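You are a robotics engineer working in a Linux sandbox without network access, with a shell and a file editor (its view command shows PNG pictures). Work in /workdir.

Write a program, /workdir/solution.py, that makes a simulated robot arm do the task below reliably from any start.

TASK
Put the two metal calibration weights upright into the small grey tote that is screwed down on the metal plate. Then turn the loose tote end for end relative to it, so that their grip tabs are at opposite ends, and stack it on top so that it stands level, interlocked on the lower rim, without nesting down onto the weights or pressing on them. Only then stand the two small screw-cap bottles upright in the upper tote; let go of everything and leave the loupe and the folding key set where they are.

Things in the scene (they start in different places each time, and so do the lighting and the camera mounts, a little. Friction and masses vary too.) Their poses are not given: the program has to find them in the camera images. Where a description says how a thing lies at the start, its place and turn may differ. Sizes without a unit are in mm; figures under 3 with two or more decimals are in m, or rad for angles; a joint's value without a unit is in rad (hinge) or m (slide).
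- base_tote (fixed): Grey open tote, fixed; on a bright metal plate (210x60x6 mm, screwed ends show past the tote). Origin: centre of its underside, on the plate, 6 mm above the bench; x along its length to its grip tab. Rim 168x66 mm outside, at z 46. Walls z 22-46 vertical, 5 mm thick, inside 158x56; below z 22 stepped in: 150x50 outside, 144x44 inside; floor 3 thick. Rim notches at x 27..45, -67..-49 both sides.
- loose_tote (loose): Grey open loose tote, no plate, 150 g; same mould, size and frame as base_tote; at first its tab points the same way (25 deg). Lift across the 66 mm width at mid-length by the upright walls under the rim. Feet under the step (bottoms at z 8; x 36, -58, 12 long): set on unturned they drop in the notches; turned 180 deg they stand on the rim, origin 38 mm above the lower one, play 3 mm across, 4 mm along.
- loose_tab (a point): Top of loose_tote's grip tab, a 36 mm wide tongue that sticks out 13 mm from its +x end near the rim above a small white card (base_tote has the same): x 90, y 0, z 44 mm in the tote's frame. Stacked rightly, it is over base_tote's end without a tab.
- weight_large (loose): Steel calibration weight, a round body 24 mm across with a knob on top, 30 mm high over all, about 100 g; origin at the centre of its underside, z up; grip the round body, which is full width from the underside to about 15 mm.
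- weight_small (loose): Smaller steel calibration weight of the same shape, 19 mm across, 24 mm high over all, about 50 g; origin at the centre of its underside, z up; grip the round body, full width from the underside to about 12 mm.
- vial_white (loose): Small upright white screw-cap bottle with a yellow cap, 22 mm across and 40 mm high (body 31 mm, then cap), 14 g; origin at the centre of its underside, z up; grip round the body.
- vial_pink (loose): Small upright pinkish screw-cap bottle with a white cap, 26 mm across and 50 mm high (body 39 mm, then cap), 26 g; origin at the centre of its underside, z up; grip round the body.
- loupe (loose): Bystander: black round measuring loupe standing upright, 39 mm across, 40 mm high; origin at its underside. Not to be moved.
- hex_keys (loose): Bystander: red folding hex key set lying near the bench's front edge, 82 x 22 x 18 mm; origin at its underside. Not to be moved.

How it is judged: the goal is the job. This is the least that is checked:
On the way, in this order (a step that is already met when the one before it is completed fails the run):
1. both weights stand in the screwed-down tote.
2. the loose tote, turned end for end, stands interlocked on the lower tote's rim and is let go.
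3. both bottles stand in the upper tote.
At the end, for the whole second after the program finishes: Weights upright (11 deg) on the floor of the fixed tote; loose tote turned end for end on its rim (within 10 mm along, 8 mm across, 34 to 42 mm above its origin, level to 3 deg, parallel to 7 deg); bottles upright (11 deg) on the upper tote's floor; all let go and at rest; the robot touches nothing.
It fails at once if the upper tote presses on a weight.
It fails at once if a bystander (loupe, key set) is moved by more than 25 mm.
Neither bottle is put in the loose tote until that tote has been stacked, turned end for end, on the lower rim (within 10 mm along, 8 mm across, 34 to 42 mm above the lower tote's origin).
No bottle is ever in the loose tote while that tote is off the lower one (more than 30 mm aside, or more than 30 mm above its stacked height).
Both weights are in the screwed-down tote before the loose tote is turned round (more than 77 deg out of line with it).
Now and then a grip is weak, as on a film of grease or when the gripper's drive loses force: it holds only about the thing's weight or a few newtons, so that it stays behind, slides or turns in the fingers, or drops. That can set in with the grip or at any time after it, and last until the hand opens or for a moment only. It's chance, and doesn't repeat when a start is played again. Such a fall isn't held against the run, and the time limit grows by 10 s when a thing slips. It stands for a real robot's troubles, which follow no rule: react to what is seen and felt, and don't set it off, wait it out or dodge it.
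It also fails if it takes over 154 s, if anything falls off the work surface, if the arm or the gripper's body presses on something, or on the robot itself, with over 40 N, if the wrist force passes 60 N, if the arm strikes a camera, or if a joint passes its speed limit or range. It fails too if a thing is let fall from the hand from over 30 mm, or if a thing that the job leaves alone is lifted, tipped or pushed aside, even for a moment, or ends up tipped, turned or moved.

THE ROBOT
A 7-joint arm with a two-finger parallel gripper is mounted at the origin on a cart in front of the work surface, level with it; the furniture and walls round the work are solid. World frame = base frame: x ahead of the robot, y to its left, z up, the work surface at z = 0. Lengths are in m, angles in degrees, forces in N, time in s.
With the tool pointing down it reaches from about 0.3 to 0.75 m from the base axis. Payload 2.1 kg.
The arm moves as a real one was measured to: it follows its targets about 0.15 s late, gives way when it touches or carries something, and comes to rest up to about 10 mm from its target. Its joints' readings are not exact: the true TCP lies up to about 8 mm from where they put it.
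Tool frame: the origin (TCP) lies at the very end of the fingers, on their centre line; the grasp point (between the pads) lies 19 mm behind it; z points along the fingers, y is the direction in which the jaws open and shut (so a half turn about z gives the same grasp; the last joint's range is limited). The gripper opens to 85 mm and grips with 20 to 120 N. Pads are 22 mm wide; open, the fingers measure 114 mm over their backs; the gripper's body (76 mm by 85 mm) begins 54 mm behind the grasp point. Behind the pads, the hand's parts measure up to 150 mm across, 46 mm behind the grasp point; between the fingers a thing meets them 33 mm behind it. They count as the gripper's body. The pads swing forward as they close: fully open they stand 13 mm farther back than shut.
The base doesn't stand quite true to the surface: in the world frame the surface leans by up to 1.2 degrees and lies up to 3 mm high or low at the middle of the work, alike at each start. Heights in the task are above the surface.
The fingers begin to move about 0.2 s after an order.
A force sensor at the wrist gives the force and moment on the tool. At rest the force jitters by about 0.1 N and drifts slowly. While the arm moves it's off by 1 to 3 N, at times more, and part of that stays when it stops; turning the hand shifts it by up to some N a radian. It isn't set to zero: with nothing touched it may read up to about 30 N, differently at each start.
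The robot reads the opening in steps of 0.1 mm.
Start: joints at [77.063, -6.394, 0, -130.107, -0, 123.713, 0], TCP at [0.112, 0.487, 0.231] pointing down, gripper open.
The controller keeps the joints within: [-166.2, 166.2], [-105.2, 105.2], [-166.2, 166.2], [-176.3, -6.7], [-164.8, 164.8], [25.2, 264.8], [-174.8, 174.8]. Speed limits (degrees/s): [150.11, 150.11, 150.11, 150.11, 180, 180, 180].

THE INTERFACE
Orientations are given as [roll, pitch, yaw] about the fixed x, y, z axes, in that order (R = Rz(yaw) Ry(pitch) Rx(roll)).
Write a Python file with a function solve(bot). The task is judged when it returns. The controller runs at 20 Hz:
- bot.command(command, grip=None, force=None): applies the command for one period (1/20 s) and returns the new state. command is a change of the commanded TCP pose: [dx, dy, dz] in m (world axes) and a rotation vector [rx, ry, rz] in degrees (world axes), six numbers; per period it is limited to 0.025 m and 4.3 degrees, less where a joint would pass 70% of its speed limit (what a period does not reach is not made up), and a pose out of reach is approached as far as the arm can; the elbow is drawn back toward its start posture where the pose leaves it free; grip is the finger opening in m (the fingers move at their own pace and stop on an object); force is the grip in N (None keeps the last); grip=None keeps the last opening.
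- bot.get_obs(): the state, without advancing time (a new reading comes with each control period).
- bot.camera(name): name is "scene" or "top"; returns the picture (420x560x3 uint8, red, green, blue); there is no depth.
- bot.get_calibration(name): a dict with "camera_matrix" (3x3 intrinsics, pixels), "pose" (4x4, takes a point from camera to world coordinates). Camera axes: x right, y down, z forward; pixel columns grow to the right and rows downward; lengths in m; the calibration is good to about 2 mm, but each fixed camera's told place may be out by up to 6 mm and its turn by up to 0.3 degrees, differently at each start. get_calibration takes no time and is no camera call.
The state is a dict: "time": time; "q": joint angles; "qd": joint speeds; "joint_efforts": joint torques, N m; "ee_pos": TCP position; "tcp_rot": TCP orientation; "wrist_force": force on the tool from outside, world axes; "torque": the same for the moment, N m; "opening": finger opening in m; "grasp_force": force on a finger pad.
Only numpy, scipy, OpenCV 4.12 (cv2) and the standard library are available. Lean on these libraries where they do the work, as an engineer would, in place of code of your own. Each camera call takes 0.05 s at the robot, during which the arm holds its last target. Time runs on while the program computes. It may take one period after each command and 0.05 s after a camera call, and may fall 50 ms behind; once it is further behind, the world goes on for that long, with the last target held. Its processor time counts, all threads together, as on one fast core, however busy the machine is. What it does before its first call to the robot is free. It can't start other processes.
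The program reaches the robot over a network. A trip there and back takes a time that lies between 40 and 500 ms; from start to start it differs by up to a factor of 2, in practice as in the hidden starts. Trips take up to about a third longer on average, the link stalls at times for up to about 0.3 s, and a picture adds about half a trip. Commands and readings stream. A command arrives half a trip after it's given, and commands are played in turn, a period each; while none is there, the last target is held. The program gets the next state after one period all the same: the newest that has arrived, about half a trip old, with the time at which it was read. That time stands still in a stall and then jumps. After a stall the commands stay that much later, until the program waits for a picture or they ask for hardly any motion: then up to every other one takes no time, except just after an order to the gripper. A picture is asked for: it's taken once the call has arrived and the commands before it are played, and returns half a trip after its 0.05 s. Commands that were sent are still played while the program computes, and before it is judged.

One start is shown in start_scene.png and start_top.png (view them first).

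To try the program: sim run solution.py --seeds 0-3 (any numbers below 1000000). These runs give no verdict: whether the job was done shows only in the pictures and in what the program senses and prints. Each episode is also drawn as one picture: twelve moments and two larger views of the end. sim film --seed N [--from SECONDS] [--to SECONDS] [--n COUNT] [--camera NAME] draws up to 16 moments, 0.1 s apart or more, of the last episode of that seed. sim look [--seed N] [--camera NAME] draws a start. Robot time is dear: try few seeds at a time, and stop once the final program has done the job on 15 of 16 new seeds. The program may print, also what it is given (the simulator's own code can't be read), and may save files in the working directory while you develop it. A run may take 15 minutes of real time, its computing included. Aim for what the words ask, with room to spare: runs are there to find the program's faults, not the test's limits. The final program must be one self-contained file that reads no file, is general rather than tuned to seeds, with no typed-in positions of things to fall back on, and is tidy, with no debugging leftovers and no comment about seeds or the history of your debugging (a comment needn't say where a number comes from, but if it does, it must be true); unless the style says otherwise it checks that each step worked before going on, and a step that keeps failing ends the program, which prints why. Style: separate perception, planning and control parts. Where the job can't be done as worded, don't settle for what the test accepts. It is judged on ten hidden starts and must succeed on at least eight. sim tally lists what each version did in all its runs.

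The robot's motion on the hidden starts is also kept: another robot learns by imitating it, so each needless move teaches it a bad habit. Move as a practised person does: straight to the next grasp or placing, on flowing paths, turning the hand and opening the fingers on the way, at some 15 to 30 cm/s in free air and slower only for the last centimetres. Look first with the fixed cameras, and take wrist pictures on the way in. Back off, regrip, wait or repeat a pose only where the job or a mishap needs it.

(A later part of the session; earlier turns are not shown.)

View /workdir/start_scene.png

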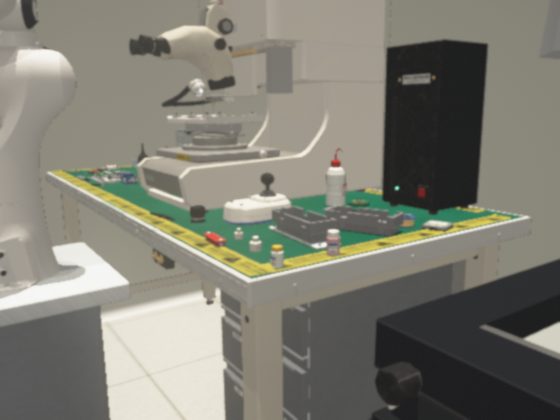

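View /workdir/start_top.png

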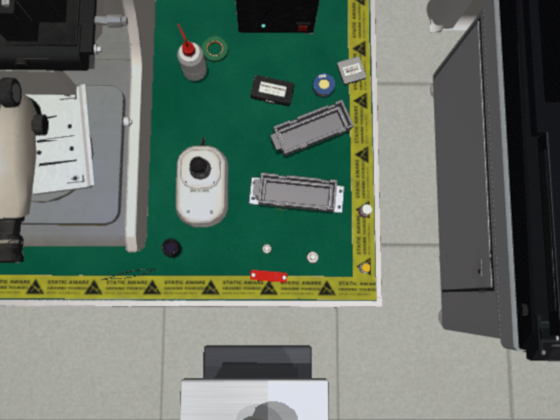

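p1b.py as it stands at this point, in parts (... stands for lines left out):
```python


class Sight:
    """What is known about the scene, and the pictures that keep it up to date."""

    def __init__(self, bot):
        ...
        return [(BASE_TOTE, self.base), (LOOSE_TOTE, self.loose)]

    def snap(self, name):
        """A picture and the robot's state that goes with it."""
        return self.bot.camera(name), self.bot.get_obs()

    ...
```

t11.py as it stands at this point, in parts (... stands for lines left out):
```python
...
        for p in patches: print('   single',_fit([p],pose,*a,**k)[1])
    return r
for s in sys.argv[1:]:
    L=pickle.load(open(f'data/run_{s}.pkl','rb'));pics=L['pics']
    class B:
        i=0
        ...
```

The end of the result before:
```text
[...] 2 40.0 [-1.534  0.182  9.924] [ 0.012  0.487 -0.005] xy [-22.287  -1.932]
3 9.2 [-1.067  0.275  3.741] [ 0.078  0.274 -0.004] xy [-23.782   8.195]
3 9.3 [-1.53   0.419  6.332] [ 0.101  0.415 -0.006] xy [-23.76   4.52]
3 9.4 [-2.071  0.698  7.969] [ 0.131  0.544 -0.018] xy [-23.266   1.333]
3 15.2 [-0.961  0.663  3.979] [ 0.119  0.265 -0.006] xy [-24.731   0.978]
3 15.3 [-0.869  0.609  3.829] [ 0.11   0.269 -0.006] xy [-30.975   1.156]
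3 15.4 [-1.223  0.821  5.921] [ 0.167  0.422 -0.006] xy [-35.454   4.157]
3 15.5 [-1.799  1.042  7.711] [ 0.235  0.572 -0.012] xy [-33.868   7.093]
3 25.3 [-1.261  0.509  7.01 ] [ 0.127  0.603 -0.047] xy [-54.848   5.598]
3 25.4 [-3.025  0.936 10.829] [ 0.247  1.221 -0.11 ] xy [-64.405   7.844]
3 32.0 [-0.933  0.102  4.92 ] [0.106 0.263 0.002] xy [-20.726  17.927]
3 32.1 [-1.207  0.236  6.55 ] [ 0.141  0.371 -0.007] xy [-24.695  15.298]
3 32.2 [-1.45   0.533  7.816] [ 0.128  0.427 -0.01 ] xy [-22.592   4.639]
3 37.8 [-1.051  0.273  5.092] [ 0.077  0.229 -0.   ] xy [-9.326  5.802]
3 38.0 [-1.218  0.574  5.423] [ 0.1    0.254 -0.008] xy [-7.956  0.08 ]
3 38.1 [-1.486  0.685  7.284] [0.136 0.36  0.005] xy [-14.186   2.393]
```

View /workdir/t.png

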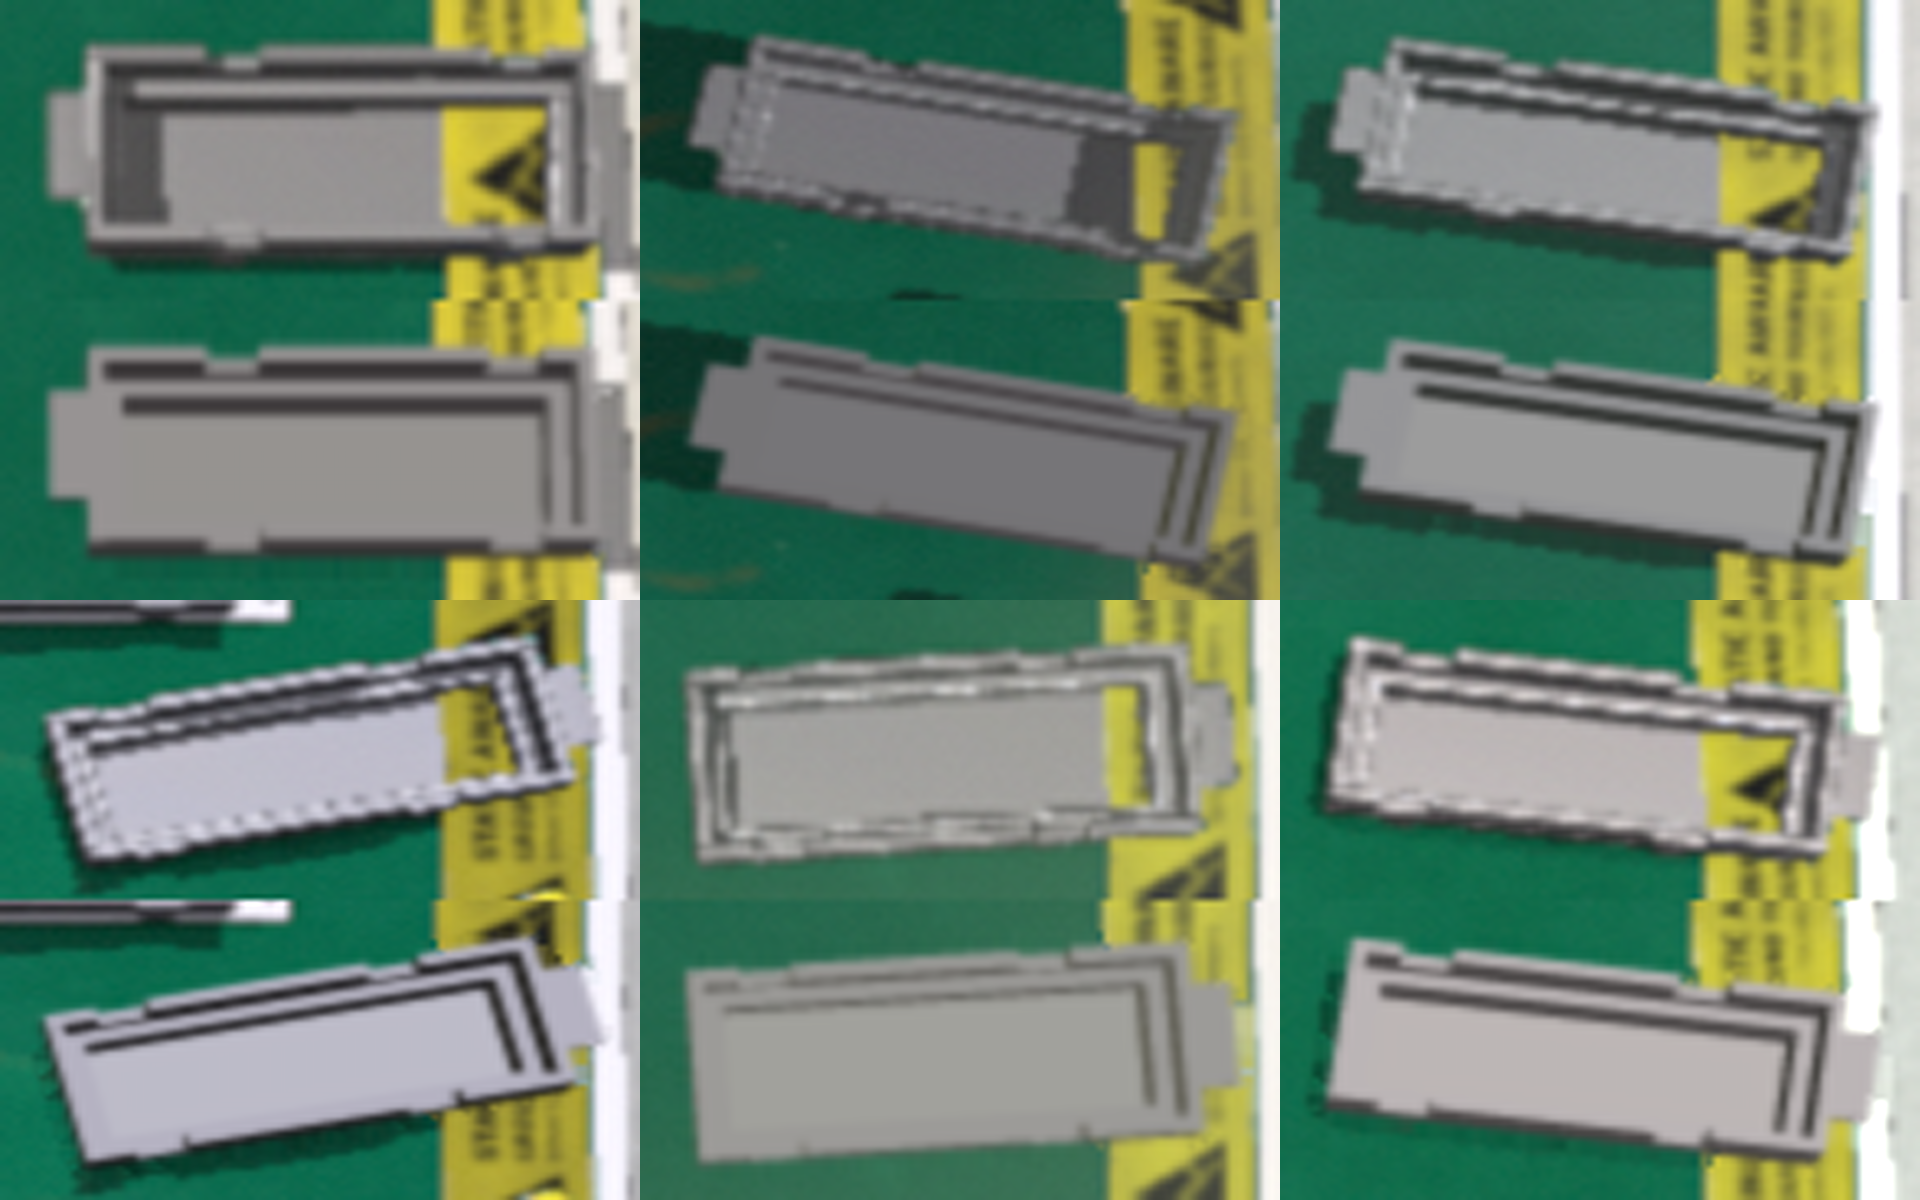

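```bash
cd /workdir; python3 - <<'E'
s=open('p1.py').read()
a=s.index('def fit_tote(');b=s.index('def find_totes')
s=s[:a]+'''def fit_tote(camera, picture, solid, x, y, yaw, z):
    """Pose of a tote standing level at height z, its tab at whichever end fits better."""
    pose = flat_pose(x, y, z, yaw)
    patch = Patch(camera, picture, solid, pose, margin=13)
    poses = [fit([patch], pose @ flat_pose(0, 0, 0, half_turn), ON_BENCH, (50, 50, 40, 30, 20, 15, 12, 12))[0]
             for half_turn in (0, np.pi)]
    paint_out([patch] * 2, poses)
    return min(poses, key=patch.misfit)


'''+s[b:]
s=s.replace('''        return float(self.visible.ravel() @ np.log1p(self.squared / tolerance ** 2))
''','''        return float(self.visible.ravel() @ np.log1p(self.squared / tolerance ** 2))

    def gain(self, pose, palette=None, tolerance=25.0):
        """How much better the solid at this pose explains the picture than the background alone."""
        empty = np.log1p(((self.picture - self.background) ** 2).mean(2) / tolerance ** 2)
        return (self.visible * empty).sum() - self.misfit(pose, palette, tolerance)
''')
s=s.replace('''def find_things(camera, picture, hidden):
    """Poses of the four round things, by name."""''','''LYING_TINTS = dict(TINTS, steel=(.7, .68, .67), white=(.75, .75, .75), flank=(.85, .84, .83), dusky=(.8, .6, .6),
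                   ochre=(.85, .68, .2))


def find_things(camera, picture, hidden):
    """Poses of the four round things, by name, and the colour of white in this light."""''').replace('''["vial_white"])[0][0]
    return found''','''["vial_white"])[0][0]
    return found, np.mean(whites, 0)


def lying_pose(kind, middle, heading):
    """Pose of a thing on its side, its middle over a point of the ground and its top toward a heading."""
    return (flat_pose(*middle, heading) @ make_pose((-kind.height / 2, 0, kind.diameter / 2), turn("y", np.pi / 2)))


def is_lying(pose):
    return pose[2, 2] < 0.5


def middle_of(kind, pose):
    return apply(pose, (0, 0, kind.height / 2))


def fit_thing(camera, picture, background, hidden, kind, ground, white):
    """(gain per pixel, pose) of a thing standing or lying near a point of the ground, whichever fits best."""
    standing = flat_pose(*ground)
    patch = Patch(camera, picture, kind.solid, standing, background, hidden, margin=12)
    upright, sideways = ({paint: white * tint for paint, tint in tints.items()} for tints in (TINTS, LYING_TINTS))
    tolerances = (60, 50, 40, 30, 25, 25)
    pose = fit([patch], standing, SHIFTS[:2], tolerances, upright)[0]
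    options = [(patch.gain(pose, upright), pose)]
    area = patch.alpha.sum()
    for heading in np.arange(8) * np.pi / 4:
        pose = fit([patch], lying_pose(kind, ground, heading), ON_BENCH * [[1], [1], [5]], tolerances, sideways)[0]
        options.append((patch.gain(pose, sideways), pose))
    print('   fit',np.round(ground,3),np.round([o[0]/area for o in options],2))#DBG
    gain, pose = max(options, key=lambda option: option[0])
    return gain / area, pose''')
s=s.replace("(.7, .55, .2)}\n\n\nLYING","(.7, .55, .2)}\nLYING")
s=s.replace("    global DBG; DBG=(ring+shift-found[:2]+radial[:,None]*outward)[clear],clear\n","    global DBG; DBG=(ring+shift-found[:2]+radial[:,None]*outward)[clear],clear#DBG\n")
s=s.replace('''    def see_cap(self, camera, picture, joints):
        frames''','''    def true_frames(self, joints):
        frames = arm_frames(joints)
        return [moved(frame, self.effect(frames, frame[:3, 3]) @ self.state) for frame in frames]

    def see_cap(self, camera, picture, joints, blur):
        frames''').replace("(0.8 * MM, 0.8 * MM))","[0.8 * MM + blur] * 2)").replace("background, joints, opening):\n        frames = arm_frames(joints)\n        seen","background, joints, opening, blur):\n        frames = arm_frames(joints)\n        seen").replace("(0.7 * MM, 0.7 * MM, 0.007))","[0.7 * MM + blur] * 2 + [0.007])")
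s=s.replace('''    """Points on top of whatever else stands on the bench, for the fingers to keep clear of."""''','''    """Points on top of whatever else stands on the bench, and points of the mat well away from its edges."""''')
s=s.replace('''    for solid, pose in known:
        bench[''','''    inland = ndimage.binary_erosion(bench, iterations=20)[::5, ::5]
    for solid, pose in known:
        bench[''').replace("    return np.vstack([plan.points[ndimage.binary_dilation(bulky)] + (0, 0, 0.028), plan.points[keys]])","    clutter = np.vstack([plan.points[ndimage.binary_dilation(bulky)] + (0, 0, 0.028), plan.points[keys]])\n    return clutter, plan.points[::5, ::5][inland] * (1, 1, 0)")
s=s.replace('''def jacobian(''','''def hand_speed(state):
    frames = arm_frames(state["q"])
    return np.linalg.norm(jacobian(frames, frames[-1][:3, 3])[:3] @ np.radians(state["qd"]))


def jacobian(''')
s=s.replace("def yaw_of(",'''def hand_pose(position, yaw, lean=np.eye(3)):
    """The tool pointing down, its x axis at a yaw (the jaws close across that), then leant."""
    return make_pose(position, lean @ turn("z", yaw) @ np.diag([1, -1, -1]))


def yaw_of(''')
s=s.replace("SHIFTS = np.eye",'''

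def stacked_pose(base):
    return base @ flat_pose(0, 0, STACK_RISE, np.pi)


def is_over(tote, point):
    """Whether a point lies within a tote's walls, seen from above."""
    x, y, _ = abs(apply(np.linalg.inv(tote), point))
    return x < 79 * MM and y < 28 * MM


SHIFTS = np.eye''').replace("66 * MM\n\n\n\ndef stacked","66 * MM\n\n\ndef stacked")
open('p1.py','w').write(s)
E
cat > p1b.py <<'E'


class Sight:
    """What is known about the scene, and the pictures that keep it up to date."""

    def __init__(self, bot):
        self.bot = bot
        self.top, self.side = (Camera(bot.get_calibration(name)) for name in ("top", "scene"))
        self.top_before, self.side_before = bot.camera("top"), bot.camera("scene")
        self.base, self.loose = find_totes(self.top, self.top_before)
        totes = [(BASE_TOTE, self.base), (LOOSE_TOTE, self.loose)]
        self.things, self.white = find_things(self.top, self.top_before, self.outlines(self.top, totes))
        self.at_start = totes + self.solids(self.things)
        self.side.matrix[:2, 2] += side_view_shift(self.side, self.side_before, self.at_start)
        self.clutter, self.inland = find_clutter(self.top, self.top_before, self.at_start)
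        self.hand_eye = HandEye()

    @property
    def stacked(self):
        along, across, height = apply(np.linalg.inv(self.base), self.loose[:3, 3])
        return (abs(along) < 7 * MM and abs(across) < 6 * MM and abs(height - STACK_RISE) < 3.5 * MM
                and tilt_of(self.loose) < np.radians(2.5)
                and abs(wrap(yaw_of(self.loose) - yaw_of(self.base) - np.pi)) < np.radians(5))

    def solids(self, names):
        return [(KINDS[name].solid, self.things[name]) for name in names]

    def outlines(self, camera, solids):
        masks = [camera.outline(apply(pose, solid.points), self.top_before.shape) for solid, pose in solids]
        return np.any(masks + [np.zeros(self.top_before.shape[:2], bool)], 0)

    def tote_under(self, point):
        return next((tote for tote in (self.loose, self.base) if is_over(tote, point)), None)

    def snap(self, name):
        """A picture and the robot's state that goes with it."""
        return self.bot.camera(name), self.bot.get_obs()

    def snap_from_top(self):
        """A picture from above and the mask of the arm in it."""
        picture, state = self.snap("top")
        return picture, arm_outline(self.top, picture.shape, self.hand_eye.true_frames(state["q"]))

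    def watch_hand(self):
        """Correct the hand's pose from both cameras; returns whether both saw it, and the side picture."""
        (side, early), (top, late) = self.snap("scene"), self.snap("top")
        from_top = self.hand_eye.see_cap(self.top, top, late["q"], 0.05 * hand_speed(late))
        from_side = self.hand_eye.see_hand(self.side, side, self.side_before, early["q"], early["opening"],
                                           0.05 * hand_speed(early))
        return from_top and from_side, side, early

    def held_tote(self, in_hand):
        """The carried tote's pose in the tool frame.  The jaws fix it sideways; the side camera gives the rest."""
        _, picture, state = self.watch_hand()
        hand = self.hand_eye.true_frames(state["q"])[-1]
        pose = hand @ in_hand
        fingers = Patch(self.side, picture, hand_solid(state["opening"]), hand)
        hidden = np.zeros(picture.shape[:2], bool)
        hidden[fingers.window] = ndimage.binary_dilation(fingers.silhouette(hand) > 0.1)
        patch = Patch(self.side, picture, LOOSE_TOTE, pose, self.without_loose_things(self.side), hidden, margin=14)
        along, across, up = pose[:3, :3].T
        directions = MM * np.array([[*along, 0, 0, 0], [*up, 0, 0, 0], [0, 0, 0, *(across / 0.07)]])
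        slips = [moved(pose, (0, -sag, pitch) @ directions) for sag in (0, 7, 14, 21) for pitch in (0, -9, 9)]
        start = min(slips, key=lambda slip: patch.misfit(slip, tolerance=25))
        pose, amounts = fit([patch], start, directions, (40, 30, 20, 15, 12, 12), stiffness=(300, 1000, 1000))
        print('held',np.round(amounts,1),np.round(twist_between(slips[0],start)*1e3))#DBG
        return np.linalg.inv(hand) @ pose

    def without_loose_things(self, camera, keep_tote=False):
        """A camera's first picture with the loose things painted out."""
        gone = self.outlines(camera, self.at_start[2 if keep_tote else 1:])
        gone = ndimage.binary_dilation(gone, iterations=2)
        if camera is self.side:
            gone &= ~self.outlines(camera, self.at_start[:1])
        before = self.top_before if camera is self.top else self.side_before
        return cv2.inpaint(before, np.uint8(gone), 2, cv2.INPAINT_TELEA)

    def refind_tote(self):
        """Look for the loose tote, on the bench or on the fixed one; returns whether it was found."""
        (side, _), (top, hidden) = self.snap("scene"), self.snap_from_top()
        background = self.without_loose_things(self.top)
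        starts = [stacked_pose(self.base), self.loose]
        for _, x, y, yaw in tote_candidates(Plan(self.top, top, 0.030, 4 * MM), 0.086):
            if np.hypot(x - self.base[0, 3], y - self.base[1, 3]) > 0.06:
                starts.append(fit_tote(self.top, top, LOOSE_TOTE, x, y, yaw, 0.0))
        side_background = self.without_loose_things(self.side)
        options = []
        for start in starts:
            patches = [Patch(self.top, top, LOOSE_TOTE, start, background, hidden, margin=14),
                       Patch(self.side, side, LOOSE_TOTE, start, side_background, margin=14)]
            pose = fit(patches[:1], start, ON_BENCH, (50, 50, 40, 30, 20, 15))[0]
            if start[2, 3] > 5 * MM:
                pose = fit(patches, pose, np.vstack([SHIFTS, TURNS]), (50, 50, 40, 40, 30, 30, 20, 15, 12, 12))[0]
            options.append((sum(patch.gain(pose) for patch in patches), pose))
            print('   tote',round(options[-1][0]),np.round(twist_between(stacked_pose(self.base),pose)*1e3,1))#DBG
        gain, pose = max(options, key=lambda option: option[0])
        if gain > 600:
            self.loose = pose
        return gain > 600

    def refind(self, names, lost=None):
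        """Look where the named things are now; returns the names of those that were not seen."""
        picture, hidden = self.snap_from_top()
        background = self.without_loose_things(self.top, keep_tote=self.loose is self.at_start[1][1])
        if self.loose is not self.at_start[1][1]:
            patch = Patch(self.top, picture, LOOSE_TOTE, self.loose, background, hidden)
            patch.compare(self.loose, 12)
            background[patch.window] = patch.draw(self.loose)
        plan = Plan(self.top, picture, 0.020, 2 * MM)
        paler = np.clip((picture.astype(float) - background)[..., ::2].sum(2), 0, None)
        disc = np.hypot(*plan.offsets(0.012)) < 0.011
        missing = []
        for name in sorted(names, key=lambda name: name == lost):
            kind = KINDS[name]
            others = [n for n in self.things if n not in (name, lost, *missing) and not self.is_covered(n)]
            ignored = hidden | ndimage.binary_dilation(self.outlines(self.top, self.solids(others)))

            def fit_at(point):
                tote = self.tote_under(point)
                ground = np.r_[point[:2], 0 if tote is None else tote[2, 3] + FLOOR]
                return fit_thing(self.top, picture, background, ignored, kind, ground, self.white)

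            options = [fit_at(middle_of(kind, self.things[name]))]
            if name == lost or options[0][0] < SEEN:
                response = plan.respond(plan.sample(paler * ~ignored), disc / disc.sum())
                peaks = np.argwhere((response == ndimage.maximum_filter(response, 17)) & (response > 30))
                for peak in sorted(map(tuple, peaks), key=lambda p: -response[p])[:3]:
                    tote = self.tote_under(plan.points[peak])
                    height = kind.diameter + (0 if tote is None else tote[2, 3])
                    options.append(fit_at(self.top.on_plane(plan.pixels[peak], height)))
            gain, pose = max(options, key=lambda option: option[0])
            print('  refind',name,round(gain,2),np.round(pose[:3,3],3),np.round(pose[:3,2],2))#DBG
            if gain > SEEN and not (self.outlines(self.top, [(kind.solid, pose)]) & hidden).any():
                self.things[name] = pose
            else:
                missing.append(name)
        return missing

    def is_covered(self, name):
        """Whether a thing is out of sight under the upper tote."""
        place = self.things[name][:3, 3]
        return self.loose[2, 3] > place[2] and is_over(self.loose, place)
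E
python3 - <<'E'
s=open('/workdir/p1.py').read()
s=s.replace("    def draw(self",'''    def silhouette(self, pose):
        return self.shrink(cv2.compare(self.labels(pose), 0, cv2.CMP_GT)) / 255

    def draw(self''').replace("np.max([p.shrink(cv2.compare(p.labels(pose), 0, cv2.CMP_GT)) for p, pose in zip(patches, poses)], 0) / 255","np.max([patch.silhouette(pose) for patch, pose in zip(patches, poses)], 0)")
s=s.replace("def fit_thing(","SEEN = 0.5  # least gain per pixel of a fit that counts as a sighting\n\n\ndef fit_thing(")
open('/workdir/p1.py','w').write(s)
E
cat > p2.py <<'E'


# --------------------------------------------------------------------------
# Planning
# --------------------------------------------------------------------------

WEIGHTS, BOTTLES = ("weight_large", "weight_small"), ("vial_pink", "vial_white")
WRIST_RANGE = np.radians(160)
PICK_MARGIN, RELEASE_MARGIN = 22 * MM, 9 * MM  # opening beyond a thing's width
TOTE_GRIP_HEIGHT = 22 * MM
TALLEST = PLATE + RIM  # of the things that stand on the bench
LOOKOUT = np.array([0.19, 0.29, 0.17])  # the arm hides none of the bench from here


@dataclass
class Grasp:
    tips: np.ndarray  # where the finger tips end up
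    yaw: float
    width: float
    opening: float
    lean: np.ndarray = field(default_factory=lambda: np.eye(3))

    @property
    def tcp(self):
        return self.tips - self.lean[:, 2] * finger_setback(self.width)


def reachable_yaws(yaw, place, step=np.pi):
    """The hand yaws, a whole number of steps from this one, that the last joint allows at a place."""
    yaws = yaw + step * np.arange(-round(3 * np.pi / step), round(3 * np.pi / step) + 1)
    return yaws[abs(yaws - np.arctan2(place[1], place[0])) < WRIST_RANGE]


def border(half_length, half_width, z):
    """Points round a rectangle, sizes in mm."""
    along, across = np.linspace(-half_length, half_length, 36), np.linspace(-half_width, half_width, 12)
    return MM * np.array([(x, y, z) for x in along for y in across[[0, -1]]]
                         + [(x, y, z) for x in along[[0, -1]] for y in across])


TOTE_EDGES = np.vstack([border(84, 33, 46), border(79, 28, 46), border(72, 22, 22),
                        border(6, 18, 44)[::3] + (91 * MM, 0, 0)])


def obstacles(sight, but):
    """Points on the upper edges of everything except the named thing."""
    points = [sight.clutter, apply(sight.base, np.vstack([TOTE_EDGES, border(105, 30, 2)]))]
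    if but != "loose_tote":
        points.append(apply(sight.loose, TOTE_EDGES))
    points += [apply(pose, solid.points[::2]) for solid, pose in sight.solids(set(sight.things) - {but})]
    return np.vstack(points)


def clearance(points, grasp):
    """Least gap between the open hand and the points."""
    local = apply(np.linalg.inv(hand_pose(grasp.tips, grasp.yaw, grasp.lean)), points) / MM
    half, gap = grasp.opening / 2 / MM, 100
    for behind, half_width, half_span in ((0, 11, half + 14), (38, 15, half + 31), (70, 20, 70), (120, 40, 70),
                                          (180, 90, 90)):
        beyond = np.c_[abs(local[:, 0]) - half_width, abs(local[:, 1]) - half_span, local[:, 2] + behind]
        gap = (np.linalg.norm(np.clip(beyond, 0, None), axis=1) + np.minimum(beyond.max(1), 0)).min(initial=gap)
    return gap * MM


def crowding(points, grasp):
    """Cost, comparable to radians of turning, of a grasp with little room round it."""
    near = np.linalg.norm(points[:, :2] - grasp.tips[:2], axis=1) < 0.11
    return (max(0, 12 * MM - clearance(points[near], grasp)) / (3.5 * MM)) ** 2


def off_the_walls(sight, tips):
    """Finger tips inside a tote are kept near its centre line, for the pads to pass its step."""
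    tote = sight.tote_under(tips)
    if tote is None:
        return tips
    x, y, z = apply(np.linalg.inv(tote), tips)
    return apply(tote, (x, np.clip(y, -6 * MM, 6 * MM), z))


def plan_pick(sight, name, hand_yaw, place_yaw):
    """Grasp of a standing thing with room for the fingers and little turning, before and after."""
    kind, points = KINDS[name], obstacles(sight, name)
    tips = off_the_walls(sight, sight.things[name][:3, 3] + (0, 0, kind.grip_height))
    options = [(penalty, Grasp(tips, yaw, kind.diameter, kind.diameter + margin))
               for margin, penalty in ((PICK_MARGIN, 0), (PICK_MARGIN - 8 * MM, 1.5))
               for yaw in reachable_yaws(place_yaw, tips, np.radians(7.5))]
    return min(options, key=lambda option: option[0] + crowding(points, option[1]) + abs(option[1].yaw - hand_yaw)
               + 1.2 * abs(option[1].yaw - place_yaw))[1]


def plan_order(sight, names, tote, spacing, hand):
    """Order the two things and give each a place along the tote, for the shortest way: [(name, x)]."""
    def length(plan):
        stops = [hand] + [p for name, x in plan for p in (sight.things[name][:3, 3], apply(tote, (x, 0, 0)))]
        return np.linalg.norm(np.diff(stops, axis=0)[:, :2], axis=1).sum()

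    return min((list(zip(names[::i], (j * spacing, -j * spacing))) for i in (1, -1) for j in (1, -1)), key=length)


def plan_place(sight, name, tote, x):
    """(place, hand yaw) for a thing in a tote: at x along it, unless something is in the way there."""
    kind, points = KINDS[name], obstacles(sight, name)
    yaw = min(reachable_yaws(yaw_of(tote) + np.pi / 2, tote[:3, 3]), key=abs)

    def cost(along):
        tips = apply(tote, (along, 0, FLOOR + kind.grip_height))
        gap = clearance(points, Grasp(tips, yaw, kind.diameter, kind.diameter + RELEASE_MARGIN))
        return 30 * max(0, 4 * MM - gap) + abs(along - x)

    return apply(tote, (min([x, *np.linspace(-36, 36, 13) * MM], key=cost), 0, FLOOR)), yaw


def plan_tote_grasp(sight, hand_yaw):
    """Grasp of the loose tote, and the hand yaw that sets it down end for end, for the least turning."""
    loose, stack = sight.loose, stacked_pose(sight.base)
    turns = wrap(yaw_of(stack) - yaw_of(loose)) + np.array([0, -2 * np.pi, 2 * np.pi])
    _, yaw, end_yaw = min((abs(yaw - hand_yaw) + abs(angle) + 0.5 * abs(yaw + angle), yaw, yaw + angle)
                          for yaw in reachable_yaws(yaw_of(loose), loose[:3, 3]) for angle in turns
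                          if abs(yaw + angle - np.arctan2(stack[1, 3], stack[0, 3])) < WRIST_RANGE)
    grasp = Grasp(apply(loose, (0, 0, TOTE_GRIP_HEIGHT)), yaw, TOTE_WIDTH, 84 * MM,
                  loose[:3, :3] @ turn("z", -yaw_of(loose)))
    gap = clearance(obstacles(sight, "loose_tote"), grasp)
    grasp.opening = float(np.clip(grasp.opening + gap - 9 * MM, 76 * MM, 84 * MM))
    return grasp, end_yaw


def plan_lying_pick(sight, name, hand_yaw):
    """Grasp from above of a thing on its side: across it or, where walls forbid that, more along it."""
    kind, pose, points = KINDS[name], sight.things[name], obstacles(sight, name)
    tips = off_the_walls(sight, apply(pose, (0, 0, 0.4 * kind.height)) - (0, 0, kind.diameter / 2 - 4 * MM))
    heading, options = np.arctan2(pose[1, 2], pose[0, 2]), []
    for yaw in reachable_yaws(heading, tips, np.radians(15)):
        across, along = abs(np.cos(yaw - heading)), abs(np.sin(yaw - heading))
        width = kind.diameter * across + kind.height * along
        centre = tips + pose[:3, 2] * 0.1 * kind.height * along
        grasp = Grasp(centre, yaw, width, width + 14 * MM)
        options.append((crowding(points, grasp) + 8 * across * along + 2 * along + 0.3 * abs(yaw - hand_yaw), grasp))
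    return min(options, key=lambda option: option[0])[1]


def plan_righting(sight, name, grasp_yaw):
    """A free spot, heading and two leaning grasps that turn a lying thing upright by a quarter turn.

    Returns the heading to lay it in, the grasp that takes it lying and the one that leaves it standing.
    """
    kind, points, here = KINDS[name], obstacles(sight, name)[::2], sight.things[name][:3, 3]
    heading = np.arctan2(*sight.things[name][1::-1, 2])
    reach = np.linalg.norm(sight.inland, axis=1)
    options = []
    for spot, side in product(sight.inland[(reach > 0.41) & (reach < 0.62) & (sight.inland[:, 1] < 0.02)], (1, -1)):
        if sight.tote_under(spot) is not None:
            continue
        yaw = np.arctan2(spot[1], spot[0]) + side * np.pi / 2
        lay_yaw = grasp_yaw + wrap(yaw - heading)
        hand_yaw = min(reachable_yaws(yaw, spot), key=lambda y: abs(y - lay_yaw))
        pivot = np.array([-np.sin(yaw), np.cos(yaw), 0])
        grasps = [Grasp(spot + (0, 0, 10.5 * MM), hand_yaw, kind.diameter, kind.diameter + PICK_MARGIN,
                        Rotation.from_rotvec(pivot * angle).as_matrix()) for angle in (np.pi / 4, -np.pi / 4)]
        gap = min(clearance(points, grasp) for grasp in grasps)
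        gap = min(gap, np.linalg.norm(points[:, :2] - spot[:2], axis=1).min() - kind.height)
        options.append((np.linalg.norm(spot - here) + 0.02 * abs(wrap(yaw - heading)) - 10 * min(gap, 0.02),
                        yaw, *grasps))
    return min(options, key=lambda option: option[0])[1:]


def height_over(points, start, end, radius):
    """Top of the tallest thing within a radius of the straight way between two places."""
    way = end[:2] - start[:2]
    share = np.clip((points[:, :2] - start[:2]) @ way / (way @ way + 1e-9), 0, 1)
    near = np.linalg.norm(points[:, :2] - start[:2] - share[:, None] * way, axis=1) < radius
    return points[near, 2].max(initial=TALLEST)


def viewpoint(camera, place):
    """A place back toward the robot from which the arm does not hide the given one from above."""
    x = camera.position[0] + 0.8 * (place[0] - 0.04 - camera.position[0]) - 0.09
    y = place[1] if np.hypot(x, place[1]) > 0.34 else np.copysign(np.sqrt(0.34 ** 2 - x ** 2), place[1] + 0.03)
    return np.array([x, y, 0.13])
E
sed -i 's/from dataclasses import dataclass/from dataclasses import dataclass, field/' p1.py
cat > p3.py <<'E'


# --------------------------------------------------------------------------
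# Control
# --------------------------------------------------------------------------

PERIOD = 0.05
CRUISE, TURN_RATE, LEAN_RATE, RAMP = 0.27, np.radians(72), np.radians(40), 0.45  # m/s, rad/s, rad/s, s
CLIMB, SINK, CREEP, VERTICAL_ACCELERATION = 0.20, 0.15, 0.022, 0.7
SENSOR_HEIGHT = 0.28  # above the TCP


class Dropped(Exception):
    """The fingers have closed past the thing they carried."""


class WeakGrip(Exception):
    """The pads lost their force while the thing was still being lifted."""


def progress(duration):
    """Shares of a move done after each period, with soft start and stop."""
    times = (np.arange(max(2, round(duration / PERIOD))) + 0.5) * PERIOD
    speed = np.sin(np.pi / 2 * np.clip(np.minimum(times, times[::-1]) / RAMP, 0, 1)) ** 2
    return np.cumsum(speed) / speed.sum()


class Arm:
    """Makes the hand, as the cameras place it, follow a goal pose."""
    # The arm's compliance and friction, fitted to test moves.
    JOINT_STIFFNESS = np.diag([24, 47, 37, 16, 24, 27, 9.0])
    FLANGE_STIFFNESS = np.diag([800, 800, 800, 10, 10, 10.0])
    FRICTION = np.array([0.56, 1.9, 0.55, 0.62, 0.61, 0.85, 0.30])
    BIAS = np.array([0.2, 0.94, 0.3, -0.43, -0.04, -0.14, 0])
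    DRAG = 0.03  # radial lag (m) and pitch lag (rad) per m/s of vertical speed
    DEAD_ZONE = np.array([1, 1, 1, 1, 2, 2, 3]) * 0.0012

    def __init__(self, bot, hand_eye):
        self.bot, self.hand_eye = bot, hand_eye
        self.read(bot.get_obs())
        self.sent = self.frames[-1]
        self.position, self.yaw, self.lean = self.pose[:3, 3].copy(), yaw_of(self.pose), np.eye(3)
        self.rise = 0.0
        self.push, self.trim = np.zeros(6), np.zeros(6)
        self.goals = deque([self.goal] * 10, 10)
        self.wrenches = deque([self.wrench], 8)
        self.squeezes = deque([0.0], 2)
        self.order = {}
        self.watch_grip()

    @property
    def goal(self):
        return hand_pose(self.position, self.yaw, self.lean)

    def read(self, state):
        self.state, self.opening = state, state["opening"]
        self.wrench = np.r_[state["wrist_force"], state["torque"]]
        self.frames = arm_frames(state["q"])
        self.correction = self.hand_eye.correction(self.frames)
        self.pose = moved(self.frames[-1], self.correction)

    def grip(self, opening, force=None):
        """Order the fingers with the next command."""
        self.order = {"grip": opening, "force": force}

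    def watch_grip(self, least_opening=-1.0, least_squeeze=-1.0):
        """From now on, a smaller opening raises Dropped and a smaller pad force WeakGrip."""
        self.least_opening, self.least_squeeze = least_opening, least_squeeze

    def lead(self):
        """Offset of the target that overcomes most of the joints' friction on their way to the goal."""
        tool = jacobian(self.frames, self.frames[-1][:3, 3])
        flange = jacobian(self.frames, apply(self.frames[6], (0, 0, 0.107)))
        inverse = np.linalg.pinv(tool)
        elbow_drift = (np.eye(7) - inverse @ tool)[:, 2] * -0.2 * np.radians(self.state["q"][2])
        to_go = inverse @ twist_between(self.pose, self.goal) + elbow_drift
        torque = 0.85 * self.FRICTION * np.clip(to_go / self.DEAD_ZONE, -1, 1) - self.BIAS
        x, y = unit(self.position[:2])
        drag = self.DRAG * self.rise * np.array([-x, -y, 0, -y, x, 0])
        return tool @ np.linalg.solve(self.JOINT_STIFFNESS + flange.T @ self.FLANGE_STIFFNESS @ flange, torque) + drag

    def update_trim(self):
        """Integrate what error is left while the hand moves slowly."""
        travel = twist_between(self.goals[0], self.goals[-1])
        if np.linalg.norm(travel[:3]) > 0.018 or np.linalg.norm(travel[3:]) > 0.08:
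            self.trim *= 0.9
            return
        # The readings are late, so they are compared with the nearest of the earlier goals.
        misses = np.array([twist_between(self.pose, goal) for goal in list(self.goals)[:6]])
        miss = misses[np.linalg.norm(misses * (1, 1, 1, 0.3, 0.3, 0.3), axis=1).argmin()]
        limit = np.array([8 * MM] * 3 + [0.02] * 3)
        self.trim = np.clip(self.trim + 0.08 * np.clip(miss, -limit / 2, limit / 2), -limit, limit)

    def step(self, touching=False):
        """Send one period's command; while touching, the corrections stay as they are."""
        self.goals.append(self.goal)
        if not touching:
            self.push += 0.5 * (self.lead() - self.push)
            self.update_trim()
        change = twist_between(self.sent, moved(self.goal, self.push + self.trim - self.correction))
        change /= max(1, np.linalg.norm(change[:3]) / 0.02, np.linalg.norm(change[3:]) / np.radians(4.1))
        self.sent = moved(self.sent, change)
        to_base = BASE_FROM_BENCH[:3, :3]
        order, self.order = self.order, {}
        self.read(self.bot.command(np.r_[to_base @ change[:3], np.degrees(to_base @ change[3:])], **order))
        self.wrenches.append(self.wrench)
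        self.squeezes.append(self.state["grasp_force"])
        if self.opening < self.least_opening:
            self.watch_grip()
            raise Dropped
        if max(self.squeezes) < self.least_squeeze:
            self.watch_grip(self.least_opening)
            raise WeakGrip

    def approach_height(self, height, speed, end_speed=0.0):
        """Move the goal one period toward a height, within the speed and acceleration limits."""
        gap = height - self.position[2]
        wanted = np.sign(gap) * min(speed, np.sqrt(end_speed ** 2 + 1.1 * VERTICAL_ACCELERATION * abs(gap)),
                                    max(end_speed, abs(gap) / PERIOD))
        self.rise += np.clip(wanted - self.rise, -VERTICAL_ACCELERATION * PERIOD, VERTICAL_ACCELERATION * PERIOD)
        self.position[2] += self.rise * PERIOD

    def fly(self, target, yaw, lean, leave, cruise, opening=None, go_on=False):
        """Rise to the height `leave`, arc over at `cruise` and sink to the target, as one flowing move.

        With go_on the hand arrives still sinking, for `lower` to take over.
        """
        while self.position[2] + max(self.rise, 0) * 0.1 < leave:
            self.approach_height(max(cruise, leave + 5 * MM), CLIMB)
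            self.step()
        self.watch_grip(self.least_opening)
        if opening is not None:
            self.grip(opening)
        start, start_yaw, start_lean = self.position.copy(), self.yaw, self.lean
        way, middle = (target - start)[:2], (target + start)[:2] / 2
        round_the_base = unit(middle) * max(0, 0.34 - np.linalg.norm(middle))
        leaning = Rotation.from_matrix(lean @ start_lean.T).as_rotvec()
        shares = progress(RAMP + max(np.linalg.norm(way) / CRUISE, 0.15, np.hypot(
            (yaw - start_yaw) / TURN_RATE, np.linalg.norm(leaning) / LEAN_RATE)))
        sinking = min(6, np.sqrt(2 * max(0, cruise - target[2]) / VERTICAL_ACCELERATION) / PERIOD)
        for count, share in enumerate(shares):
            self.position[:2] = start[:2] + share * way + 4 * share * (1 - share) * round_the_base
            self.yaw = start_yaw + share * (yaw - start_yaw)
            self.lean = Rotation.from_rotvec(share * leaning).as_matrix() @ start_lean
            if len(shares) - count <= sinking:
                self.approach_height(target[2] - 0.02 * go_on, SINK)
            else:
                self.approach_height(max(cruise, start[2] + share * (cruise - start[2])), CLIMB)
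            self.step()

    def aim(self, pose):
        """Take over a nearby pose as the goal, all but its height."""
        self.position[:2] = pose[:2, 3]
        self.yaw += wrap(yaw_of(pose) - self.yaw)
        self.lean = pose[:3, :3] @ hand_pose(self.position, self.yaw)[:3, :3].T

    def settle(self, height, tolerance, patience=1.5):
        """Go to a height and wait until the hand is still and within a tolerance of the goal."""
        for _ in range(int((patience + abs(height - self.position[2]) / SINK) / PERIOD)):
            error = twist_between(self.pose, self.goal)
            if (np.linalg.norm(error[:2]) < tolerance and np.linalg.norm(error[3:]) < 10 * tolerance
                    and abs(self.pose[2, 3] - height) < max(3 * MM, tolerance) and hand_speed(self.state) < 0.015):
                return
            self.approach_height(height, SINK)
            self.step()

    def lower(self, height, speed, until_touch=False):
        """Go down to a height, the last centimetres at a speed; with until_touch, creep on a little past it.

        Stops on contact and returns the wrench of that contact, or None.
        """
        threshold, end = (3.5, height - 9 * MM) if until_touch else (6.0, height)
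        free, pressed = np.median(self.wrenches, 0), 0.0
        for _ in range(int(5 / PERIOD)):
            limit = SINK if self.position[2] > height + 0.05 else speed
            if not until_touch:
                self.approach_height(end, limit)
            elif self.position[2] > height + 5 * MM:
                self.approach_height(height + 5 * MM, limit, CREEP)
            else:
                self.approach_height(end, CREEP)
            self.step(touching=pressed > 2)
            earlier, pressed = pressed, self.wrench[2] - free[2]
            if min(earlier, pressed) > threshold:
                self.position[2], self.rise = self.pose[2, 3], 0.0
                return self.wrench - free
            if self.pose[2, 3] < end + 1.2 * MM:
                break
        return None

    def wait_for_fingers(self, done, patience=1.5):
        """Hold still until done(fingers are still) says so."""
        for _ in range(int(patience / PERIOD)):
            earlier, time = self.opening, self.state["time"]
            self.step(touching=True)
            if done(self.state["time"] > time and abs(self.opening - earlier) < 0.25 * MM):
                return


def contact_offset(wrench):
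    """Where, sideways of the tool's axis, a contact from below acts."""
    (fx, fy, fz), (mx, my, _) = wrench[:3], wrench[3:]
    return np.array([-my - SENSOR_HEIGHT * fx, mx - SENSOR_HEIGHT * fy, 0]) / fz
E
cat > p4.py <<'E'


# --------------------------------------------------------------------------
# The job
# --------------------------------------------------------------------------

THING_FORCE, TOTE_FORCE = 30, 50


class Job:
    def __init__(self, bot):
        self.sight = Sight(bot)
        self.arm = Arm(bot, self.sight.hand_eye)
        self.hand_seen = False

    def say(self, text):
        print(f"{self.arm.state['time']:5.1f} s  {text}")

    def run(self):
        sight = self.sight
        self.fill(WEIGHTS, sight.base, 26 * MM)
        self.stack()
        for _ in range(3):
            self.fill(BOTTLES, sight.loose, 29 * MM)
            self.look(sight.loose[:3, 3], lambda: sight.refind(BOTTLES))
            if all(self.stands_in(name, sight.loose) for name in BOTTLES):
                if not (sight.refind_tote() and sight.stacked):
                    raise GiveUp("the upper tote no longer stands on the lower one's rim")
                self.say("done: the stack and both bottles are seen in place")
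                return
        raise GiveUp("the bottles do not stay upright in the upper tote")

    # Moves that all steps share

    def travel(self, place, yaw, lean=np.eye(3), opening=None, load=None, below=0.0, go_on=False):
        """Fly to above a place; a load hangs `below` under the TCP.  Returns the height aimed at."""
        arm, points = self.arm, obstacles(self.sight, load)
        radius = 0.11 if load == "loose_tote" else 0.06
        leave, highest, arrive = (height_over(points, a, b, radius) + below for a, b in (
            (arm.position, arm.position), (arm.position, place), (place, place)))
        height = max(arrive + 8 * MM, place[2])
        cruise = max(highest + (0.028 if load else 0.02), height)
        arm.fly(np.r_[place[:2], height], yaw, lean, max(leave, highest - 0.02), cruise, opening, go_on)
        return height

    def reach(self, grasp):
        """Bring the open hand above a grasp; the first time, stop there to see where it really is."""
        arm = self.arm
        if self.hand_seen:
            self.travel(grasp.tcp, grasp.yaw, grasp.lean, grasp.opening, go_on=True)
            return
        hover = np.r_[grasp.tcp[:2], max(TALLEST + 0.024, grasp.tcp[2] + 0.05)]
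        hover[2] = self.travel(hover, grasp.yaw, grasp.lean, grasp.opening)
        for lift in (0, 0.03, 0.06):
            arm.settle(hover[2] + lift, 5 * MM)
            self.hand_seen = self.sight.watch_hand()[0]
            if self.hand_seen:
                arm.read(arm.bot.get_obs())
                if np.linalg.norm(twist_between(arm.pose, arm.goal)[:2]) > 8 * MM:
                    arm.settle(hover[2], 6 * MM)
                return
        raise GiveUp("the cameras do not find the hand")

    def close_on(self, grasp, force, least_width=None):
        """Lower the open hand and close it; returns whether it holds what was expected."""
        arm = self.arm
        if arm.lower(grasp.tcp[2], 0.11) is not None and arm.pose[2, 3] > grasp.tcp[2] + 4 * MM:
            self.say("the fingers met something on the way down")
            self.hand_seen = False
            return False
        print(f"{arm.state['time']:.1f} at", np.round(twist_between(arm.pose,arm.goal)*1e3,1))#DBG
        arm.grip(0.0, force)
        arm.step(touching=True)
        self.sight.watch_hand()
        arm.wait_for_fingers(lambda still: still and arm.opening < grasp.opening - 2 * MM)
        print(f"{arm.state['time']:.1f} grip", round(arm.opening,4), round(arm.state['grasp_force']), np.round(arm.pose[:3,3]*1e3-grasp.tcp*1e3,1))#DBG
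        if (least_width or grasp.width) - 3.5 * MM < arm.opening < grasp.width + 2.5 * MM:
            return True
        self.say(f"the fingers closed to {arm.opening / MM:.1f} mm, not {grasp.width / MM:.0f} mm")
        self.release(grasp.opening)
        return False

    def release(self, opening):
        arm, held = self.arm, self.arm.opening
        arm.watch_grip()
        arm.grip(opening)
        arm.wait_for_fingers(lambda still: arm.opening > (held + opening) / 2)

    def take(self, grasp, force, carry_off, least_width=None):
        """Grasp and call carry_off; a grip that goes weak in the lift is set down and taken anew.

        Returns whether the thing was carried off.
        """
        arm = self.arm
        self.reach(grasp)
        for _ in range(3):
            if not self.close_on(grasp, force, least_width):
                return False
            arm.watch_grip(arm.opening - 8 * MM if grasp.width == TOTE_WIDTH else 4 * MM, 0.4 * force)
            try:
                carry_off()
                return True
            except WeakGrip:
                self.say("weak grip: setting it down to grip again")
                arm.lower(grasp.tcp[2] + 3 * MM, 0.04, until_touch=True)
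                self.release(grasp.opening)
                arm.settle(max(arm.position[2], grasp.tcp[2]), 3 * MM)
        return False

    def look(self, place, search):
        """Draw back until the cameras see a place; search() returns the names of what it misses."""
        arm = self.arm
        for spot in (viewpoint(self.sight.top, place), LOOKOUT):
            yaw = np.clip(arm.yaw, -1.4, 1.9) if spot is LOOKOUT else arm.yaw
            arm.settle(self.travel(spot, yaw), 0.01)
            missing = search()
            if not missing:
                return
        raise GiveUp(f"cannot find {' and '.join(missing)}")

    # Weights and bottles

    def stands_in(self, name, tote):
        pose = self.sight.things[name]
        return not is_lying(pose) and is_over(tote, pose[:3, 3]) and abs(pose[2, 3] - tote[2, 3] - FLOOR) < 8 * MM

    def is_put(self, name, names, tote):
        """Whether a thing stands in the tote and leaves room for the other one."""
        off_centre = abs(apply(np.linalg.inv(tote), self.sight.things[name][:3, 3])[0]) > 12 * MM
        return self.stands_in(name, tote) and (off_centre or all(self.stands_in(n, tote) for n in names))

    def fill(self, names, tote, spacing):
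        """Stand two things in a tote, looking afresh whenever a step did not go as it should."""
        sight, arm = self.sight, self.arm
        order = plan_order(sight, names, tote, spacing, arm.position)
        for _ in range(9):
            to_do = [(name, x) for name, x in order if not self.is_put(name, names, tote)]
            if not to_do:
                return
            name, x = to_do[0]
            start = sight.things[name][:3, 3]
            try:
                if is_lying(sight.things[name]):
                    self.stand_up(name)
                elif self.put(name, *plan_place(sight, name, tote, x)):
                    continue
            except Dropped:
                self.say(f"{name} has left the fingers")
            in_view = [n for n in sight.things if not sight.is_covered(n)]
            self.look(min(start, arm.position, key=lambda p: p[0]) - (0.03, 0, 0),
                      lambda: {name} & set(sight.refind(in_view, lost=name)))
        raise GiveUp(f"{name} could not be stood in its tote")

    def put(self, name, place, yaw):
        """Carry a standing thing to its place; returns whether touch confirms that it stands there."""
        sight, arm, kind = self.sight, self.arm, KINDS[name]
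        start, grasp = sight.things[name][:3, 3], plan_pick(sight, name, arm.yaw, yaw)
        below = grasp.tcp[2] - start[2]
        if not self.take(grasp, THING_FORCE, lambda: self.travel(place, yaw, load=name, below=below, go_on=True)):
            return False
        by_its_top = arm.opening < kind.diameter - 3.5 * MM
        touch = arm.lower(place[2] + below, 0.03 if by_its_top else 0.08, until_touch=True)
        excess = arm.pose[2, 3] - place[2] - below
        print(f"{arm.state['time']:.1f} put", touch is not None, np.round((arm.pose[:3,3]-place-(0,0,below))*1e3,1))#DBG
        if excess > kind.height - kind.grip_height + 2 * MM:
            self.say(f"{name} met something above the floor: taking it back")
            place, self.hand_seen = start, False
            self.travel(place, grasp.yaw, load=name, below=kind.height, go_on=True)
            arm.lower(place[2] + below, 0.03, until_touch=True)
        self.release(kind.diameter + RELEASE_MARGIN)
        sight.things[name] = flat_pose(*place)
        felt = touch is not None and abs(excess) < 3.5 * MM and not by_its_top
        self.say(f"{name} set down" + (" and felt on the floor" if felt else ", but not as expected"))
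        return felt

    def stand_up(self, name):
        """Lay a fallen thing on a free spot, take it with the hand leaning one way and stand it up leaning the other."""
        sight, arm, kind = self.sight, self.arm, KINDS[name]
        self.say(f"{name} lies on its side: standing it up")
        pose = sight.things[name]
        grasp = plan_lying_pick(sight, name, arm.yaw)
        heading, lying, standing = plan_righting(sight, name, grasp.yaw)
        held_at = max(6 * MM, kind.grip_height + 2 * MM)  # from the underside, in the leaning grasps
        middle = lying.tips * (1, 1, 0) + turn("z", heading)[:, 0] * (kind.height / 2 - held_at)

        def lay_down():
            axis = np.arctan2(pose[1, 2], pose[0, 2]) - grasp.yaw
            endwise = arm.opening > kind.diameter + 1.5 * MM
            options = np.array([-0.5, 0.5] if endwise else [0, 1]) * np.pi
            axis = min(options, key=lambda option: abs(wrap(option - axis)))
            yaw = min(reachable_yaws(heading - axis, middle, 2 * np.pi), default=None, key=lambda y: abs(y - arm.yaw))
            if yaw is None:
                yaw = np.clip(wrap(heading - axis), *(np.arctan2(middle[1], middle[0]) + (-WRIST_RANGE, WRIST_RANGE)))
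            place = middle - turn("z", heading)[:, 0] * (0 if endwise else 0.1 * kind.height)
            self.travel(place, yaw, load=name, below=5 * MM, go_on=True)

        if not self.take(grasp, THING_FORCE, lay_down, least_width=kind.diameter):
            return
        arm.lower(4 * MM, 0.08, until_touch=True)
        self.release(arm.opening + PICK_MARGIN)
        sight.things[name] = lying_pose(kind, middle, heading)
        if not self.take(lying, THING_FORCE, lambda: arm.fly(
                standing.tcp + (0, 0, 0.03), standing.yaw, standing.lean, 0.03, 0.045, go_on=True)):
            return
        arm.lower(max(held_at, 8 * MM), 0.05, until_touch=True)
        self.release(lying.opening)
        sight.things[name] = flat_pose(*standing.tips[:2])

    # The loose tote

    def stack(self):
        sight, arm = self.sight, self.arm
        for _ in range(4):
            try:
                if self.set_on_base():
                    return
            except Dropped:
                self.say("the tote has left the fingers")
                sight.loose = self.arm.pose @ self.in_hand
            self.look(min(sight.loose[:3, 3], sight.base[:3, 3], key=lambda p: p[0]) - (0.07, 0, 0),
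                      lambda: [] if sight.refind_tote() else ["the loose tote"])
            if sight.stacked:
                self.say("the tote is seen standing on the rim")
                return
            if tilt_of(sight.loose) > np.radians(30):
                raise GiveUp("the loose tote has fallen over")
        raise GiveUp("the loose tote could not be stacked")

    def set_on_base(self):
        """Stack the loose tote end for end; returns whether touch confirms that it is seated."""
        sight, arm = self.sight, self.arm
        grasp, end_yaw = plan_tote_grasp(sight, arm.yaw)
        stack = stacked_pose(sight.base)
        self.in_hand = np.linalg.inv(hand_pose(grasp.tcp, grasp.yaw, grasp.lean)) @ sight.loose

        def carry_over():
            self.in_hand[:3, 3] = apply(np.linalg.inv(arm.pose), sight.loose[:3, 3]) * (1, 0, 1)
            hover = (stack @ np.linalg.inv(self.in_hand))[:3, 3] + (0, 0, 0.024)
            arm.settle(self.travel(hover, end_yaw, load="loose_tote", below=self.in_hand[2, 3]), 4 * MM)

        if not self.take(grasp, TOTE_FORCE, carry_over):
            return False
        self.in_hand = sight.held_tote(self.in_hand)
        hand = stack @ np.linalg.inv(self.in_hand)
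        for _ in range(6):
            arm.aim(hand)
            arm.settle(hand[2, 3] + 13 * MM, 1.2 * MM)
            touch = arm.lower(hand[2, 3], 0.03, until_touch=True)
            excess = arm.pose[2, 3] - hand[2, 3]
            print(f"{arm.state['time']:.1f} stack", np.round(twist_between(hand,arm.pose)*1e3,1),None if touch is None else np.round(contact_offset(touch)@stack[:3,:3]*1e3))#DBG
            if touch is None or excess < 4 * MM:
                break
            self.say("the tote caught on the rim: shifting away from the contact")
            along, across, _ = contact_offset(touch) @ stack[:3, :3]
            shift = -2.2 * MM * np.clip([along / 0.07, across / 0.015, 0], -1, 1)
            hand = moved(hand, np.r_[stack[:3, :3] @ shift, 0, 0, 0])
        self.release(TOTE_WIDTH + 14 * MM)
        felt = touch is not None and abs(excess) < 4 * MM
        sight.loose = stack if felt else arm.pose @ self.in_hand
        self.say("tote stacked and felt to be seated" if felt else "tote set down, but not as expected")
        return felt


def solve(bot):
    try:
        Job(bot).run()
    except GiveUp as reason:
        print(f"Stopped: {reason}")
E
export OPENBLAS_NUM_THREADS=1; bash go.sh; cat > t11.py <<'E'
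import sys,pickle,time
exec(open('full.py').read())
np.set_printoptions(precision=2,suppress=True,linewidth=200)
for s in sys.argv[1:]:
    L=pickle.load(open(f'data/run_{s}.pkl','rb'));pics=L['pics']
    class B:
        i=0
        def get_calibration(s,n): return L['cal'][n]
        def camera(s,n): s.i+=1;assert pics[s.i-1][0]==n;return pics[s.i-1][1]
        def get_obs(s): return pics[s.i-1][2]
    print=lambda *a:None
    b=B();S=Sight(b)
    t=time.time();g=plan_pick(S,'weight_small',0,0);t1=time.time();plan_place(S,'weight_small',S.base,.026);t2=time.time();plan_tote_grasp(S,0);t3=time.time()
    for k in range(4): S.watch_hand()
    del print
    print('times',t1-t,t2-t1,t3-t2)
    st=L['steps'][pics[b.i-1][3]+1];fr=arm_frames(st[2]['q']);hand=moved(fr[-1],S.hand_eye.correction(fr))
    ih=make_pose(apply(np.linalg.inv(hand),S.loose[:3,3])*(1,0,1),st[3][:3,:3].T@S.loose[:3,:3]);print(s,ih[:3,3]*1e3)
    t=time.time();S.held_tote(ih);print(time.time()-t)
    S.loose=stacked_pose(S.base);S.things={n:flat_pose(*apply(S.base,(x,0,z))) for n,x,z in zip(KINDS,(.026,-.026,-.029,.029),(.003,.003,.041,.041))}
    b.i=len(pics)-1;t=time.time();print(S.refind(BOTTLES),time.time()-t)
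E
python3 t11.py 0 1 2 3
```

```text
times 0.04908633232116699 0.018503904342651367 0.0016393661499023438
0 [-2.73 -0.   15.28]
  surprise [-0.1  0.3]
  surprise [-1.6  1.8  8.1]
held [-4.5 -2.1 -0.2] [0. 0. 0. 0. 0. 0.]
0.11619687080383301
   fit [ 0.52 -0.04  0.05] [ 1.54 -0.06  0.17 -0.56 -0.71 -0.67 -0.64 -0.62 -0.54]
  refind vial_pink 1.54 [ 0.52 -0.04  0.05] [0. 0. 1.]
   fit [ 0.51 -0.1   0.05] [ 1.05 -0.95 -1.16 -1.29 -1.35 -1.29 -1.01 -0.9  -0.8 ]
  refind vial_white 1.05 [ 0.51 -0.1   0.05] [0. 0. 1.]
[] 0.19022297859191895
times 0.045686960220336914 0.019505023956298828 0.0016880035400390625
1 [-1.78 -0.   15.07]
  surprise [0.3 1.6]
  surprise [-0.9  0.7  4.5]
held [ 0.  -0.3 -0.1] [0. 0. 0. 0. 0. 0.]
0.11965417861938477
   fit [ 0.67 -0.07  0.05] [ 1.47 -0.16 -0.08 -0.66 -0.67 -0.93 -0.61 -0.66  0.11]
  refind vial_pink 1.47 [ 0.67 -0.07  0.05] [0. 0. 1.]
   fit [ 0.68 -0.13  0.05] [ 0.74 -0.77 -0.82 -1.12 -1.19 -1.34 -1.3  -1.19 -0.75]
  refind vial_white 0.74 [ 0.68 -0.13  0.05] [0. 0. 1.]
[] 0.19504761695861816
times 0.032250404357910156 0.024445533752441406 0.0018181800842285156
2 [ 0.87  0.   14.83]
  surprise [-0.7  0.7]
  surprise [-1.3  1.   6.6]
held [-5.6 -1.6  1.2] [0. 0. 0. 0. 0. 0.]
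0.11896467208862305
   fit [ 0.56 -0.08  0.05] [ 1.58 -0.34  0.08 -0.28 -0.58 -0.63 -0.57 -0.44 -0.32]
  refind vial_pink 1.58 [ 0.56 -0.08  0.05] [0. 0. 1.]
   fit [ 0.56 -0.14  0.05] [ 1.02 -0.82 -0.96 -1.1  -1.14 -1.07 -0.7  -0.76 -0.62]
  refind vial_white 1.02 [ 0.56 -0.14  0.05] [0. 0. 1.]
[] 0.19996118545532227
times 0.03459882736206055 0.019765138626098633 0.0016732215881347656
3 [ 0.39 -0.   14.4 ]
  surprise [-0.3  0.1]
  surprise [-1.2  0.2  1.5]
held [ 0.2 -0.7  0.1] [0. 0. 0. 0. 0. 0.]
0.14335083961486816
   fit [ 0.59 -0.11  0.05] [ 1.5  -0.18 -0.32 -0.28 -0.3  -0.28 -0.3  -0.3  -0.16]
  refind vial_pink 1.5 [ 0.59 -0.11  0.05] [0. 0. 1.]
   fit [ 0.59 -0.17  0.05] [ 0.98 -0.25 -0.56 -1.05 -1.03 -1.05 -0.99 -0.25  0.1 ]
  refind vial_white 0.98 [ 0.59 -0.17  0.05] [0. 0. 1.]
[] 0.19254302978515625
```

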